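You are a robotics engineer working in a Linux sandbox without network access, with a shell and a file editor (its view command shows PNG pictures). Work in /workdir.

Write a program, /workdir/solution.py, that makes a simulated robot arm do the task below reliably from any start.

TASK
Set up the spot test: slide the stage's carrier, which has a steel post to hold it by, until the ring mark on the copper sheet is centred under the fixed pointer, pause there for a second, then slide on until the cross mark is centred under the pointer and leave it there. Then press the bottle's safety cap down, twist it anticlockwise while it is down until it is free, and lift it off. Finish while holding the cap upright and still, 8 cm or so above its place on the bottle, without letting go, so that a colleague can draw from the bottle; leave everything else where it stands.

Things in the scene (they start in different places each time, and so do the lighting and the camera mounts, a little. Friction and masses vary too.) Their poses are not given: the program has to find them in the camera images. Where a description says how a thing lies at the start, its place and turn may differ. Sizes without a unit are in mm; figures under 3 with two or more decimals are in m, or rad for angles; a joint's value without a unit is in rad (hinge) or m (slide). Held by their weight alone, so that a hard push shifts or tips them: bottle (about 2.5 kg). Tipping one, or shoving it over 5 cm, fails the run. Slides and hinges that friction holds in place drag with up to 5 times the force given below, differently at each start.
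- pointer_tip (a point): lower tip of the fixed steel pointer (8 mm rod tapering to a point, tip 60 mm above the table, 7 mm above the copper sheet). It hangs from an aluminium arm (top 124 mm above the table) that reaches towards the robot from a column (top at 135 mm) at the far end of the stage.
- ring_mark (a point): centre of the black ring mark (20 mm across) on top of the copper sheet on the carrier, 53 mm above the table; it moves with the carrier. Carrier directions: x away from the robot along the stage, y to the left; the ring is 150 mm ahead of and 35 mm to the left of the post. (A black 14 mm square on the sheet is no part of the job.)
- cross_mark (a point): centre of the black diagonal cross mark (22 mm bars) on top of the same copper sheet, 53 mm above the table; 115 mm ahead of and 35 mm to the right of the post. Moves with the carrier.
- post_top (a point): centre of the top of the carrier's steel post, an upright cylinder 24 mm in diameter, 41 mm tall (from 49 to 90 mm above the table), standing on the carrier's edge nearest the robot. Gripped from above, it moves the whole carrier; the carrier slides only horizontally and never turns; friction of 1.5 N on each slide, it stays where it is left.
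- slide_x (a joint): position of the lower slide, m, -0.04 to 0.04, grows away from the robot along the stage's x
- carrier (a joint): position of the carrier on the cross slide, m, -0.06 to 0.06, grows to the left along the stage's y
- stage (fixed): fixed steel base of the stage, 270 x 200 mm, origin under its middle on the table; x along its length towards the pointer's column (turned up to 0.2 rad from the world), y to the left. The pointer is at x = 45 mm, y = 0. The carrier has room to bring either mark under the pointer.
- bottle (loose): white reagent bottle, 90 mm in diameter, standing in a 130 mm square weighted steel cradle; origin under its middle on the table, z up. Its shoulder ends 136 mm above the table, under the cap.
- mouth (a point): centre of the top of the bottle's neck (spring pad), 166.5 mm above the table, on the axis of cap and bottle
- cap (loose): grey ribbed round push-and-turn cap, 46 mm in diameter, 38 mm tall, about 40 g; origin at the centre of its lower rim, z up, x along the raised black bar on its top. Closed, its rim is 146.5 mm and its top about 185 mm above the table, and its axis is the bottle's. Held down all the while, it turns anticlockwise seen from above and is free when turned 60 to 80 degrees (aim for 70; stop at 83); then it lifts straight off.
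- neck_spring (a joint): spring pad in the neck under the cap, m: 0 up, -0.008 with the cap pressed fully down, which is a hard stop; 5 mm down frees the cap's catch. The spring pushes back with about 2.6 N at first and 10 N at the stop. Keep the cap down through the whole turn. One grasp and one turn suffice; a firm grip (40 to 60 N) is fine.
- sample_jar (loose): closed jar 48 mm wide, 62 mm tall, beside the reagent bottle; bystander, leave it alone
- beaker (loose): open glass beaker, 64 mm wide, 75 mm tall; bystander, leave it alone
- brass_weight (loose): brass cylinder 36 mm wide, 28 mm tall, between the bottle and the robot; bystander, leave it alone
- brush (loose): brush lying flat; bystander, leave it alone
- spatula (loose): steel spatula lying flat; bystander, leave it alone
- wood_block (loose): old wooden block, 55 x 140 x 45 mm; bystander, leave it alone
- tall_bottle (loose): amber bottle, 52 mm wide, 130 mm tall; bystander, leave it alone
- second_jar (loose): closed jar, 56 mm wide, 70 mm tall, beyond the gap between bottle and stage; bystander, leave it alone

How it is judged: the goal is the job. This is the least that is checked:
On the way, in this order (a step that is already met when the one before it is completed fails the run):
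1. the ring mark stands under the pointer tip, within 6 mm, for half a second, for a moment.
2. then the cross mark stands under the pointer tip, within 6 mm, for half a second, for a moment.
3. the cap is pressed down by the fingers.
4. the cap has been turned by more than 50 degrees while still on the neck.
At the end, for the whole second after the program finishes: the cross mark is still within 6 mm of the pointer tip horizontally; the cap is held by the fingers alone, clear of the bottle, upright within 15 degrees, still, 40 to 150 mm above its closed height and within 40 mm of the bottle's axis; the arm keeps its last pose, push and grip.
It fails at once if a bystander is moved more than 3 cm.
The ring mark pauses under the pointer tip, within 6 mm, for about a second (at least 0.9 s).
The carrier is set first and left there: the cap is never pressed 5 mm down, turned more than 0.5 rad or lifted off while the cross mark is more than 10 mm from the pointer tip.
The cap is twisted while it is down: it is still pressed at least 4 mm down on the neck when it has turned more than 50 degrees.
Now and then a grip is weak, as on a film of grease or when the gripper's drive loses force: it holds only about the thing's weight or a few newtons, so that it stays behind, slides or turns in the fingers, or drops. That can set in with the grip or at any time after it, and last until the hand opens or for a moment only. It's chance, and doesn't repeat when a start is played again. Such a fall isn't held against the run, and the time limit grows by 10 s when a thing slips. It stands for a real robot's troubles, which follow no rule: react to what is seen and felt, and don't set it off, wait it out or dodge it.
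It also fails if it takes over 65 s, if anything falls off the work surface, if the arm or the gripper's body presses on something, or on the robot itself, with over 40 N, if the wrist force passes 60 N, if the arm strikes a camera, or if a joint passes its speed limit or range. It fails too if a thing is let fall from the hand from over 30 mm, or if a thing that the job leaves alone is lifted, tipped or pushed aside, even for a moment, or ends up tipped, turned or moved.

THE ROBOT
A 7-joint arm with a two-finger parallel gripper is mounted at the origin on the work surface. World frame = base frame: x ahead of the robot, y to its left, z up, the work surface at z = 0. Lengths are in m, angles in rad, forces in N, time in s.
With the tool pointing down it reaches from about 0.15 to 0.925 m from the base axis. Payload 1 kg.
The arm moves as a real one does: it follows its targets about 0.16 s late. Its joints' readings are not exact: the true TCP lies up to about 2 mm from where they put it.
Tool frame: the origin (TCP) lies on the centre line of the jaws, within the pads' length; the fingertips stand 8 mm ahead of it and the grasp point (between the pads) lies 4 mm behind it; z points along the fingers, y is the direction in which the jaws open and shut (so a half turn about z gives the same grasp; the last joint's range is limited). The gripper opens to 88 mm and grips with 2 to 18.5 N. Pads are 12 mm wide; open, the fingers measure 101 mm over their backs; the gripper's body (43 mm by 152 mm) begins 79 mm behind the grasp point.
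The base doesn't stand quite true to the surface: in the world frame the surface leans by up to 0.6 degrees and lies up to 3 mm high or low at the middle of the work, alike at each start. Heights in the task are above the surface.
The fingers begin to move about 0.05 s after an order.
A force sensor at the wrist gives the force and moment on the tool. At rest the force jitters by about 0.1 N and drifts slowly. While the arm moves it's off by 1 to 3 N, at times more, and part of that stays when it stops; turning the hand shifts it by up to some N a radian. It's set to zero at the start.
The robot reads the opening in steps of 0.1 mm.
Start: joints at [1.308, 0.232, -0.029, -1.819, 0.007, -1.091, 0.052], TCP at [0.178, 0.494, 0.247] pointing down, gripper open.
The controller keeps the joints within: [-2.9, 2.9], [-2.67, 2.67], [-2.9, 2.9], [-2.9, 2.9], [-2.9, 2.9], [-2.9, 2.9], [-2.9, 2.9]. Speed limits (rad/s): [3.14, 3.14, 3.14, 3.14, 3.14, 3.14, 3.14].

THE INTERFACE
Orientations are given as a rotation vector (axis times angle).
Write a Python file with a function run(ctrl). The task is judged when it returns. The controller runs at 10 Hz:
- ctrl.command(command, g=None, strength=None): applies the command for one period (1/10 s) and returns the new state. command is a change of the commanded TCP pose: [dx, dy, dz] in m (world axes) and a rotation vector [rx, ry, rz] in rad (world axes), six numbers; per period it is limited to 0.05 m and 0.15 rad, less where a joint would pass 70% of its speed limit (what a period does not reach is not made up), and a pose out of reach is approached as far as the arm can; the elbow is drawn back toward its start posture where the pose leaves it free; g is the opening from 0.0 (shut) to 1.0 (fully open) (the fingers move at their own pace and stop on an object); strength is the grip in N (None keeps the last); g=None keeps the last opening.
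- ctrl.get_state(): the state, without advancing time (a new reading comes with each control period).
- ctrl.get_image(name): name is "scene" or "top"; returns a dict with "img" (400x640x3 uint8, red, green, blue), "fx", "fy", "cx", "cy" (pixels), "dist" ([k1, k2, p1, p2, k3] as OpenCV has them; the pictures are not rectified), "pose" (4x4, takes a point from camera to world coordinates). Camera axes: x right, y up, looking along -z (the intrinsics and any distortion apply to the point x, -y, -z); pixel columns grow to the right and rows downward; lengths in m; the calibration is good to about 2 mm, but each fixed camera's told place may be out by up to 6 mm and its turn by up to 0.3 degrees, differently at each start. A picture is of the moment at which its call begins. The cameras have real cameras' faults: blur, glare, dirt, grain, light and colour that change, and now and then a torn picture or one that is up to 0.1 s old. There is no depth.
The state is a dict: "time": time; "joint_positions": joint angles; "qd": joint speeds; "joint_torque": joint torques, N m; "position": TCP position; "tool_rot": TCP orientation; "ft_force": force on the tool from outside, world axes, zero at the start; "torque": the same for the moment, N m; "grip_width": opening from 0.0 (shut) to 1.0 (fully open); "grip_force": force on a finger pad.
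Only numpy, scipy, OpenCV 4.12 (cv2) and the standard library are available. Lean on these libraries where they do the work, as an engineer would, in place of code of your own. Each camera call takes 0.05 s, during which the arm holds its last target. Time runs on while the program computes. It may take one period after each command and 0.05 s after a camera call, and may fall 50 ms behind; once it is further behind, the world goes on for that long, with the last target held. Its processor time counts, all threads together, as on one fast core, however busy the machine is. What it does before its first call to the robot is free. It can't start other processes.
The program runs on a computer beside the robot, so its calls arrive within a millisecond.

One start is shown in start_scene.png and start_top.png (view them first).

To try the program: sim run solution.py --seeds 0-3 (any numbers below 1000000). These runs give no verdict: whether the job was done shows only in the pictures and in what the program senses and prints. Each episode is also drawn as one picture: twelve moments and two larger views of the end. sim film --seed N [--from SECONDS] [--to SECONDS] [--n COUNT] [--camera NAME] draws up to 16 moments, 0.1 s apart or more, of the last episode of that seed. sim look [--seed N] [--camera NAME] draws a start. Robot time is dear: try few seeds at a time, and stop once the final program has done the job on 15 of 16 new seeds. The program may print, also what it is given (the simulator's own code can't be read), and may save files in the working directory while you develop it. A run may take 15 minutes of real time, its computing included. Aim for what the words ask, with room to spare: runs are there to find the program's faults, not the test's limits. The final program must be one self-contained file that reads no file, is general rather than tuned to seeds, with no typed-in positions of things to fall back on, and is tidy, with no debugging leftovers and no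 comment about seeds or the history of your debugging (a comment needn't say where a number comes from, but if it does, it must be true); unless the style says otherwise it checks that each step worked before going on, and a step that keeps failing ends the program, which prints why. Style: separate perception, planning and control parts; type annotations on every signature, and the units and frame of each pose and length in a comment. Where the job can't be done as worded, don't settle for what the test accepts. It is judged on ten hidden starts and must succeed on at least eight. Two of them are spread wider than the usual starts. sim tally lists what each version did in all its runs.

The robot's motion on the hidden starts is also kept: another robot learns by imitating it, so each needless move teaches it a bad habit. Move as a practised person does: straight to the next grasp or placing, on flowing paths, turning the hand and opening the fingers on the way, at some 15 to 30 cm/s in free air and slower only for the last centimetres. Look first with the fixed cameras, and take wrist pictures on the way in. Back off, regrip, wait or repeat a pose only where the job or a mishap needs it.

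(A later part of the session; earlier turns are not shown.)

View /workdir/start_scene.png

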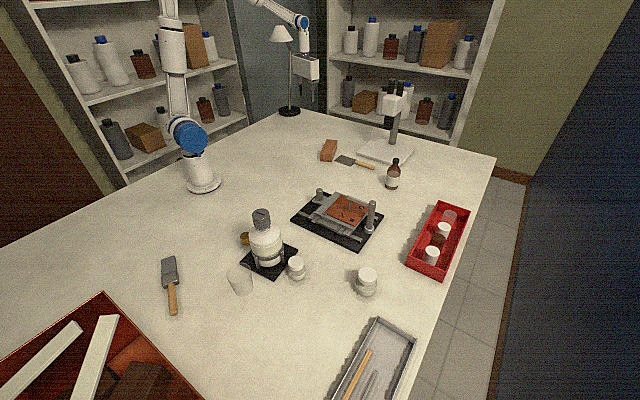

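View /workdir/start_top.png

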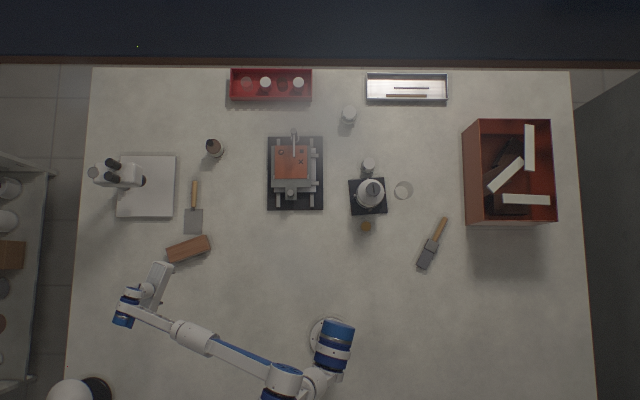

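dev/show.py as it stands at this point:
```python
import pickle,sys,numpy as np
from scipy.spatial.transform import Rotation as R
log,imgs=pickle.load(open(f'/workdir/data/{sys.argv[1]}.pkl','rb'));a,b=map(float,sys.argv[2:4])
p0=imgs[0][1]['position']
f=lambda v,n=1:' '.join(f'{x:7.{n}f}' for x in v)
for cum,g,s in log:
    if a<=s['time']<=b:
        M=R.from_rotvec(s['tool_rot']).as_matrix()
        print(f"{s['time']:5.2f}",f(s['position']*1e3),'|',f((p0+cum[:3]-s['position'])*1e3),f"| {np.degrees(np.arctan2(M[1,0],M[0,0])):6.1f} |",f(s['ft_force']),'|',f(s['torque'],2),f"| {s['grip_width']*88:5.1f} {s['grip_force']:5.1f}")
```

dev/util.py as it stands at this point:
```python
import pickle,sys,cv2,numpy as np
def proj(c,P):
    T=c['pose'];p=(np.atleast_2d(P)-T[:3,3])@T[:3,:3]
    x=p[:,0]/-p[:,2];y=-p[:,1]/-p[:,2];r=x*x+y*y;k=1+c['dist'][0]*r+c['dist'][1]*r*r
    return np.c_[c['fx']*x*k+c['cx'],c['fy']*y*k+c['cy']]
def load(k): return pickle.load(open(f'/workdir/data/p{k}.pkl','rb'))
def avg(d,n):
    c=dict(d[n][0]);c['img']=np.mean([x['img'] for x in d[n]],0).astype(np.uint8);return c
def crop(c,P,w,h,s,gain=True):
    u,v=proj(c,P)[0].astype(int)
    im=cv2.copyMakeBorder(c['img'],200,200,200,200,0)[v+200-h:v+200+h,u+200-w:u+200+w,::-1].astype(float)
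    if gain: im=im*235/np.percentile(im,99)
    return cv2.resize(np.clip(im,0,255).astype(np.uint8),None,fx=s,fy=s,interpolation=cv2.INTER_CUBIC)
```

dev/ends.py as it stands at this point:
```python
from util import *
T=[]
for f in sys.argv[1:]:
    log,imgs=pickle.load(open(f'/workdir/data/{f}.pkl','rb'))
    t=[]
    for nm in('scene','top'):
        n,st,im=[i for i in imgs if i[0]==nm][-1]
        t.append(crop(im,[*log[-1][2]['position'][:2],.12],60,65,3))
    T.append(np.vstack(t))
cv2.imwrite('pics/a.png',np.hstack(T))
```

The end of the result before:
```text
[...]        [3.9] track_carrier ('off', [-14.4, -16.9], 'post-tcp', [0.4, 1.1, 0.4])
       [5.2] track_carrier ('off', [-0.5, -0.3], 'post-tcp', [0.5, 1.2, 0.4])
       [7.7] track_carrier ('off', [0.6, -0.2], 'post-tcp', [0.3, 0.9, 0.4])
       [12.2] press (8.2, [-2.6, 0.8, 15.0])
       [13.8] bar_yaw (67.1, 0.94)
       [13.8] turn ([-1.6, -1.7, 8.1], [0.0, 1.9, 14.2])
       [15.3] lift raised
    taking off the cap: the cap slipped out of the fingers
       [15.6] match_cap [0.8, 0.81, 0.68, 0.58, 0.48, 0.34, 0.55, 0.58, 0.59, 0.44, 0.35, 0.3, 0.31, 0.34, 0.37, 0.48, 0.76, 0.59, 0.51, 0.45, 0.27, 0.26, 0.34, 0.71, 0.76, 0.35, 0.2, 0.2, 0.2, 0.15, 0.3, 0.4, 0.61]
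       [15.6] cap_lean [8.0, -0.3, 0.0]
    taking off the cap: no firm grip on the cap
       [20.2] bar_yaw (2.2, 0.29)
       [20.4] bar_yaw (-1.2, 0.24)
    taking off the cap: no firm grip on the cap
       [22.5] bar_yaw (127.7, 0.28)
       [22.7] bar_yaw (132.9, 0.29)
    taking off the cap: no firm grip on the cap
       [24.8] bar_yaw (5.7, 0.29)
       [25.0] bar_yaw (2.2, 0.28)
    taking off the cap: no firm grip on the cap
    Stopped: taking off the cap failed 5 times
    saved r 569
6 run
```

```bash
cd /workdir; python3 dev/show.py r807 12.6 18; echo; python3 dev/show.py r569 14.3 19.6; sim film --seed 20 --from 14.2 --to 19.5 --n 16 --camera scene;  sim film --seed 17 --from 14 --to 16 --n 12 --camera scene
```

```text
12.62   578.4  -214.0   152.4 |    -4.8     1.2    -6.3 |  -67.2 |    -2.1     0.4    13.9 |    0.06    0.37   -0.05 |  45.5  18.5
12.72   578.2  -214.0   152.4 |    -4.8     1.2    -6.3 |  -61.7 |    -2.0     0.2    13.7 |    0.03    0.36   -0.06 |  45.5  18.5
12.82   578.1  -214.1   152.4 |    -4.9     1.3    -6.3 |  -55.7 |    -1.1    -0.9    13.5 |    0.01    0.29   -0.04 |  45.5  18.5
12.93   578.1  -214.1   152.4 |    -5.0     1.3    -6.4 |  -49.5 |    -0.5    -0.6    13.2 |   -0.02    0.23   -0.06 |  45.5  18.5
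13.03   578.0  -214.2   152.4 |    -4.8     1.4    -6.5 |  -43.3 |    -1.9    -0.4    13.5 |   -0.02    0.30   -0.05 |  45.5  18.5
13.12   576.2  -213.2   148.8 |    -3.2     0.4    -3.0 |  -37.1 |     0.2    -0.9     1.9 |   -0.23   -0.04   -0.04 |  45.9   2.0
13.22   575.7  -212.2   147.9 |     0.5    -0.9     1.0 |  -32.7 |     0.8     0.5    -0.4 |    0.01   -0.00    0.00 |  49.4   0.0
13.32   575.2  -210.9   148.0 |     1.0    -2.3     0.9 |  -33.8 |    -0.2     0.6    -1.0 |    0.02    0.01    0.00 |  64.8   0.0
13.43   575.9  -211.7   148.9 |     0.8    -1.6     1.7 |  -35.0 |    -0.4    -0.1     0.3 |    0.00    0.01   -0.02 |  69.3   0.0
13.53   576.5  -212.2   150.3 |     1.6    -1.4     5.2 |  -35.6 |     0.1     0.0    -0.1 |   -0.00    0.01   -0.01 |  69.9   0.0
13.62   577.5  -212.5   152.8 |     1.7    -1.3     6.6 |  -35.7 |    -0.4    -0.3    -0.6 |    0.00   -0.00    0.01 |  69.9   0.0
13.72   578.8  -213.0   156.4 |     0.7    -1.0     4.3 |  -35.8 |    -0.1     0.1    -0.2 |   -0.00   -0.00   -0.01 |  70.0   0.0
13.82   579.6  -213.3   159.2 |    -0.1    -0.7     1.4 |  -35.8 |    -0.0    -0.4    -0.4 |    0.01   -0.00    0.01 |  70.0   0.0
14.21   579.7  -213.4   160.9 |    -0.2    -0.5    -0.2 |  -35.8 |     0.0    -0.1    -0.3 |    0.01   -0.01    0.00 |  70.0   0.0
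14.31   579.7  -213.4   161.0 |    -0.2    -0.5    -0.3 |  -35.8 |     0.0     0.1    -0.1 |    0.00    0.00    0.00 |  65.9   0.0
14.41   579.7  -213.5   161.0 |    -0.2    -0.5    -0.4 |  -35.8 |     0.2    -0.0     0.0 |   -0.09    0.06   -0.00 |  49.8   0.8
14.51   578.7  -214.9   161.2 |     0.8     1.0    -0.5 |  -35.9 |    -0.7    -1.6     0.4 |   -0.26    0.14    0.03 |  45.6  18.5
14.61   578.8  -214.9   161.2 |     0.1     1.1    -3.2 |  -35.9 |    -2.1    -1.5     0.7 |   -0.30    0.41    0.02 |  45.6  18.5
14.71   579.0  -215.0   161.0 |    -1.4     1.4    -7.1 |  -36.0 |    -4.4    -0.8     6.0 |   -0.13    0.79   -0.01 |  45.6  18.5
14.81   579.3  -215.2   159.9 |    -3.2     2.0    -9.4 |  -35.9 |    -4.4    -0.7     8.7 |   -0.13    0.79   -0.02 |  45.6  18.5
14.91   579.3  -215.2   158.2 |    -4.4     2.3   -10.0 |  -35.9 |    -3.1    -1.0    10.5 |   -0.19    0.65   -0.02 |  45.6  18.5
15.01   579.3  -215.3   157.4 |    -5.0     2.4   -10.2 |  -35.9 |    -4.9     0.4    18.1 |    0.08    0.90   -0.02 |  45.6  18.5
15.11   579.3  -215.3   157.3 |    -5.8     2.4    -9.8 |  -35.9 |    -6.4     1.1    22.0 |    0.23    1.18   -0.03 |  45.6  18.5
15.21   579.3  -215.3   157.3 |    -6.8     2.4    -9.0 |  -35.9 |    -5.0     0.8    20.2 |    0.12    0.90   -0.04 |  45.6  18.5
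15.31   579.3  -215.3   157.4 |    -7.5     2.4    -8.4 |  -35.9 |    -2.0    -0.4    17.4 |   -0.04    0.49   -0.05 |  45.6  18.5
15.41   579.2  -215.3   157.4 |    -7.6     2.4    -8.1 |  -35.9 |    -0.3    -1.0    14.6 |   -0.19    0.16   -0.04 |  45.6  18.5
15.51   579.2  -215.3   157.4 |    -7.5     2.3    -8.1 |  -35.8 |     0.8    -1.5    13.5 |   -0.24    0.01   -0.03 |  45.6  18.5
15.61   579.2  -215.2   157.5 |    -7.5     2.2    -8.1 |  -35.8 |     1.1    -1.5    13.1 |   -0.26   -0.07   -0.03 |  45.6  18.5
15.71   579.2  -215.2   157.5 |    -7.5     2.1    -8.2 |  -35.8 |     1.1    -1.7    13.1 |   -0.26   -0.10   -0.04 |  45.6  18.5
15.81   579.2  -215.2   157.5 |    -7.5     1.9    -8.3 |  -35.8 |     1.1    -1.3    12.8 |   -0.27   -0.11   -0.03 |  45.6  18.5
15.91   579.1  -215.2   157.5 |    -7.5     1.9    -8.4 |  -35.8 |     1.2    -1.4    12.8 |   -0.24   -0.13   -0.02 |  45.6  18.5
16.01   579.1  -215.2   157.5 |    -7.4     1.8    -8.5 |  -35.8 |     1.0    -1.0    12.6 |   -0.23   -0.11   -0.00 |  45.6  18.5
16.11   579.1  -215.2   157.5 |    -7.4     1.7    -8.7 |  -35.8 |     1.2    -1.2    12.7 |   -0.21   -0.11   -0.01 |  45.6  18.5
16.21   579.1  -215.2   157.5 |    -7.4     1.7    -8.8 |  -35.8 |     0.9    -1.0    12.5 |   -0.19   -0.10   -0.02 |  45.6  18.5
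16.31   577.3  -213.9   155.7 |     1.8    -1.4     1.8 |  -35.8 |    -0.5     0.3    -0.4 |    0.02    0.01   -0.00 |  49.6   0.0
16.41   576.2  -213.6   154.8 |     3.0    -1.6     2.6 |  -35.8 |    -0.6    -0.1    -0.3 |   -0.00    0.01   -0.00 |  64.9   0.0
16.51   578.4  -214.5   156.9 |     0.8    -0.4     1.4 |  -35.8 |     0.3    -0.5     0.0 |   -0.01   -0.00   -0.01 |  69.3   0.0
16.61   579.0  -214.6   158.0 |     0.5     0.5     2.1 |  -35.8 |     0.5     0.2    -0.4 |   -0.01    0.00   -0.01 |  69.9   0.0
16.71   579.2  -214.0   158.6 |     0.3     0.1     2.1 |  -35.8 |     0.1     0.2    -0.5 |   -0.01   -0.00   -0.00 |  69.9   0.0
16.81   579.4  -213.6   159.1 |     0.1    -0.3     1.5 |  -35.8 |    -0.4    -0.3    -0.2 |    0.01    0.01    0.00 |  70.0   0.0
16.96   579.7  -213.4   160.2 |    -0.1    -0.5     0.5 |  -35.8 |    -0.0    -0.2    -0.2 |   -0.01   -0.00    0.01 |  70.0   0.0
17.06   579.8  -213.3   160.6 |    -0.2    -0.6     0.1 |  -35.8 |    -0.0    -0.5    -0.5 |    0.01   -0.00    0.02 |  65.9   0.0
17.16   579.8  -213.3   160.8 |    -0.2    -0.6    -0.1 |  -35.8 |     0.3    -0.3     0.3 |   -0.25    0.12   -0.02 |  49.8   1.5
17.26   578.8  -214.6   160.9 |     0.8     0.7    -0.2 |  -35.8 |    -1.8    -3.1    -0.3 |   -0.49    0.35    0.02 |  45.6  18.5
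17.36   578.8  -214.6   160.9 |    -0.1     0.7    -2.9 |  -35.8 |    -3.1    -3.1    -0.1 |   -0.53    0.55    0.01 |  45.6  18.5
17.46   579.3  -214.9   160.3 |    -2.0     1.0    -6.4 |  -35.9 |    -2.3    -3.4    -0.1 |   -0.55    0.38   -0.01 |  45.9   1.9
17.56   578.8  -214.3   157.9 |    -2.6     0.5    -7.4 |  -35.9 |    -2.1    -2.9     0.0 |   -0.45    0.28   -0.01 |  46.3   1.5
17.66   577.5  -213.7   153.9 |    -2.0    -0.2    -5.7 |  -35.8 |    -1.4    -2.7    -1.4 |   -0.41    0.29   -0.02 |  45.9   1.5
17.76   576.5  -213.1   150.6 |    -1.5    -0.9    -3.5 |  -35.8 |    -1.4    -2.1    -0.5 |   -0.30    0.21   -0.01 |  45.9   1.4
17.86   576.1  -212.8   148.6 |    -1.1    -1.3    -2.9 |  -35.8 |    -1.1    -1.7    -0.4 |   -0.27    0.17   -0.02 |  45.9   1.4
17.96   576.3  -212.1   147.4 |    -0.2    -0.8     1.2 |  -35.7 |     0.2    -0.3    -0.2 |    0.02   -0.00    0.01 |  49.9   0.0

14.30   466.7  -281.5   161.6 |    -1.5    -1.8     4.5 |    6.4 |     0.9     0.6     2.6 |    0.05   -0.15    0.01 |  45.5  18.5
14.40   465.0  -281.5   163.5 |     0.2    -1.7     6.1 |    6.3 |     1.5    -0.0    -0.3 |   -0.01   -0.00    0.02 |  45.5  18.5
14.50   464.3  -281.8   167.0 |     0.9    -1.3    10.1 |    6.3 |     1.4     0.2    -0.4 |   -0.01    0.00    0.02 |  45.5  18.5
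14.60   464.7  -282.1   173.8 |     0.6    -1.0    14.8 |    6.3 |     1.0    -0.3    -0.8 |   -0.01   -0.00    0.02 |  45.5  18.5
14.70   465.0  -282.2   184.2 |     0.2    -0.8    19.9 |    6.3 |     1.4     0.4     0.5 |   -0.00   -0.01    0.03 |  45.5  18.5
14.80   465.5  -282.4   197.9 |    -0.2    -0.6    20.1 |    6.3 |     0.7    -1.2    -1.9 |    0.01   -0.00    0.02 |  45.5  18.5
14.90   466.2  -282.9   211.2 |    -0.9    -0.2     6.7 |    6.3 |     0.3    -0.5     0.3 |    0.00   -0.02    0.01 |  46.5   0.0
15.00   466.2  -282.9   217.2 |    -1.0    -0.1     0.8 |    6.3 |     1.6    -0.4     0.0 |    0.00   -0.01    0.02 |  46.9   0.0
15.10   465.5  -282.6   217.9 |    -0.3    -0.5     0.0 |    6.3 |     1.0    -0.0    -0.3 |   -0.01    0.00    0.03 |  47.0   0.0
15.20   465.3  -282.4   218.2 |    -0.1    -0.6    -0.2 |    6.3 |     1.0    -0.3     0.3 |   -0.00   -0.01    0.02 |  43.0   0.0
15.30   465.3  -282.5   218.4 |    -0.1    -0.5    -0.5 |    6.3 |     1.2    -0.2    -0.1 |    0.00   -0.01    0.02 |  26.7   0.0
15.40   465.7  -282.7   218.3 |     0.3    -0.6   -10.9 |    6.3 |     1.8    -0.2     1.1 |    0.01    0.00    0.03 |  21.7   0.0
15.65   466.7  -282.9   208.6 |     7.3    -0.8    -1.3 |    6.4 |     1.5    -0.3    -0.4 |   -0.00   -0.02    0.00 |  65.5   0.0
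15.75   469.4  -283.7   207.5 |     4.5     0.1    -0.1 |    7.3 |     0.4    -1.2    -0.0 |   -0.02   -0.00    0.03 |  83.0   0.0
15.85   472.8  -283.3   207.4 |     1.2    -0.3     0.0 |    9.9 |     1.1     0.3    -0.2 |    0.00   -0.01    0.03 |  87.4   0.0
15.95   473.9  -283.0   207.3 |     0.0    -0.6     0.1 |   14.3 |     0.6     0.7    -0.4 |   -0.01   -0.01    0.01 |  87.9   0.0
16.05   474.9  -283.3   207.1 |    -0.9    -0.3     0.2 |   19.7 |    -0.4    -0.1    -0.9 |   -0.01    0.00    0.01 |  87.9   0.0
16.15   475.2  -283.4   206.9 |    -1.2    -0.2     0.4 |   25.7 |     0.7     0.5    -1.3 |    0.01   -0.01    0.01 |  88.0   0.0
16.25   475.2  -283.4   206.9 |    -1.2    -0.2     0.5 |   31.8 |     0.6     0.9    -0.5 |   -0.01    0.01    0.03 |  88.0   0.0
16.35   475.2  -283.4   206.9 |    -1.2    -0.2     0.5 |   37.9 |     0.2    -0.6     0.9 |   -0.02   -0.00    0.01 |  88.0   0.0
16.45   475.2  -283.4   206.9 |    -1.2    -0.2     0.5 |   44.1 |     0.3     0.1     0.3 |   -0.00   -0.01    0.02 |  88.0   0.0
16.55   475.2  -283.4   206.9 |    -1.2    -0.2     0.5 |   50.3 |     1.0    -0.4     0.6 |    0.00   -0.00    0.01 |  88.0   0.0
16.65   475.2  -283.4   206.9 |    -1.2    -0.2     0.5 |   56.4 |     0.9     1.2    -0.0 |    0.01   -0.01    0.02 |  88.0   0.0
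16.75   475.2  -283.4   206.9 |    -1.2    -0.2     0.5 |   62.6 |    -0.5     0.7    -0.1 |    0.00    0.00    0.00 |  88.0   0.0
16.85   475.2  -283.4   206.9 |    -1.2    -0.2     0.5 |   68.8 |     0.1    -0.5    -0.3 |    0.01    0.01   -0.01 |  88.0   0.0
16.95   475.2  -283.4   206.9 |    -1.3    -0.2     0.5 |   74.9 |     0.8    -1.0     0.3 |   -0.00    0.00    0.00 |  88.0   0.0
17.05   475.2  -283.4   206.9 |    -1.3    -0.2     0.5 |   80.3 |    -0.4     0.3     0.7 |   -0.00   -0.01    0.01 |  88.0   0.0
17.15   475.2  -283.4   206.9 |    -1.3    -0.2     0.5 |   84.3 |    -0.9     0.8     0.3 |    0.01    0.00   -0.00 |  88.0   0.0
17.25   475.3  -283.3   206.9 |    -1.3    -0.3    -1.2 |   86.5 |     0.1    -0.3    -0.2 |   -0.01   -0.00   -0.01 |  88.0   0.0
17.35   475.3  -283.1   206.5 |    -1.4    -0.5    -5.7 |   87.4 |     0.0    -0.5     0.7 |    0.00    0.01   -0.00 |  88.0   0.0
17.45   475.0  -283.4   203.5 |    -1.0    -0.2   -10.9 |   87.7 |     0.3    -0.0     0.7 |    0.01    0.01   -0.00 |  88.0   0.0
17.55   474.6  -283.4   196.5 |    -0.7    -0.2   -14.7 |   87.7 |     0.4     0.1     1.6 |    0.00   -0.01    0.02 |  88.0   0.0
17.65   474.3  -283.3   186.8 |    -0.4    -0.3   -15.6 |   87.7 |     0.3     0.1     1.3 |    0.00    0.01    0.01 |  88.0   0.0
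17.75   472.5  -284.0   176.9 |     1.5     0.4   -14.4 |   87.8 |    -5.5    -1.7    10.0 |   -0.27    1.50    0.05 |  88.0   5.3
17.85   468.9  -288.1   169.9 |     1.4     4.6   -13.5 |   87.4 |    -9.6    -1.7    11.9 |   -0.21    2.38    0.02 |  88.0   7.7
17.95   467.6  -286.6   161.0 |     2.4     3.2    -8.3 |   87.4 |    -3.8    -0.1     2.5 |   -0.07    0.80    0.01 |  88.0   2.1
18.05   467.5  -283.7   154.4 |     2.4     0.2    -3.0 |   87.6 |    -5.0    -0.2     1.8 |    0.03    0.88   -0.02 |  88.0   2.3
18.15   467.0  -283.1   151.5 |     3.0    -0.4    -0.1 |   87.6 |    -6.1     0.3     1.9 |    0.06    1.10   -0.04 |  88.0   2.8
18.25   467.1  -283.0   150.6 |     2.9    -0.5     0.8 |   87.6 |    -5.0     0.2     1.6 |    0.04    0.93   -0.03 |  88.0   2.4
18.35   467.2  -282.6   150.2 |     2.7    -0.9     1.2 |   87.7 |    -5.2     0.2     1.1 |    0.04    0.94   -0.02 |  88.0   2.5
18.45   467.3  -282.4   150.2 |     2.7    -1.1     1.2 |   87.7 |    -5.8     0.2     1.0 |    0.04    1.04   -0.02 |  88.0   2.7
18.55   467.3  -282.4   150.2 |     2.7    -1.0     1.2 |   87.7 |    -5.4     0.3     1.2 |    0.04    1.03   -0.03 |  88.0   2.7
18.65   467.3  -282.4   150.2 |     2.7    -1.0     1.2 |   87.7 |    -5.7     0.2     0.9 |    0.04    1.03   -0.02 |  88.0   2.7
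18.75   467.3  -282.4   150.2 |     2.7    -1.0     1.2 |   87.7 |    -5.6     0.1     0.9 |    0.03    1.01   -0.01 |  88.0   2.7
18.85   466.6  -282.6   150.1 |     3.4    -0.9     1.3 |   87.7 |    -9.1     0.3     1.8 |    0.10    1.59   -0.02 |  84.0   4.0
18.95   466.6  -282.5   149.9 |     3.4    -1.0     1.4 |   87.6 |    -5.5     0.6     0.7 |    0.11    1.05   -0.03 |  67.8   2.7
19.05   469.9  -281.9   150.1 |     0.1    -1.5     1.3 |   87.8 |     0.1    -1.1    -4.4 |   -0.20    0.42   -0.09 |  59.9  23.4
19.15   470.0  -281.9   150.1 |    -0.0    -1.6     1.3 |   87.8 |    -0.4    -0.7    -5.5 |   -0.12    0.47   -0.10 |  59.8  23.5
19.25   470.0  -281.9   150.1 |    -0.0    -1.6     1.3 |   87.8 |     0.5    -1.1    -7.9 |   -0.16    0.40   -0.11 |  59.8  23.4
19.35   470.0  -281.9   150.2 |    -0.0    -1.6     1.2 |   87.8 |     1.0    -1.1    -9.0 |   -0.18    0.34   -0.11 |  59.8  23.4
19.45   469.9  -281.7   150.2 |     0.1    -1.8     1.2 |   87.8 |     0.8     0.6    -9.2 |    0.07    0.30   -0.05 |  59.8  21.5
19.55   469.9  -281.5   150.2 |     0.1    -2.0     1.2 |   87.8 |     1.4    -0.4   -11.6 |   -0.03    0.32   -0.06 |  59.8  21.7
picture: /workdir/pics/part_0_20.png
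picture: /workdir/pics/part_1_17.png
```

View /workdir/pics/part_0_20.png

```bash
cd /workdir; cat > dev/seq.py <<'E'
from util import *
T=[]
for f in sys.argv[1:]:
    log,imgs=pickle.load(open(f'/workdir/data/{f}.pkl','rb'))
    t=[];last=-1
    for n,st,im in imgs:
        if n=='scene' and st['time']>12 and st['time']!=last:
            last=st['time'];c=crop(im,[*log[-1][2]['position'][:2],.19],35,40,4);cv2.putText(c,f"{last:.1f}",(5,20),0,.7,(0,0,255),2);t.append(c)
    t=t[:7]
    while len(t)<7:t.append(t[0]*0)
    T.append(np.hstack(t))
cv2.imwrite('pics/a.png',np.vstack(T))
E
python3 dev/seq.py r569 r925 r296 r273
```

View /workdir/pics/a.png

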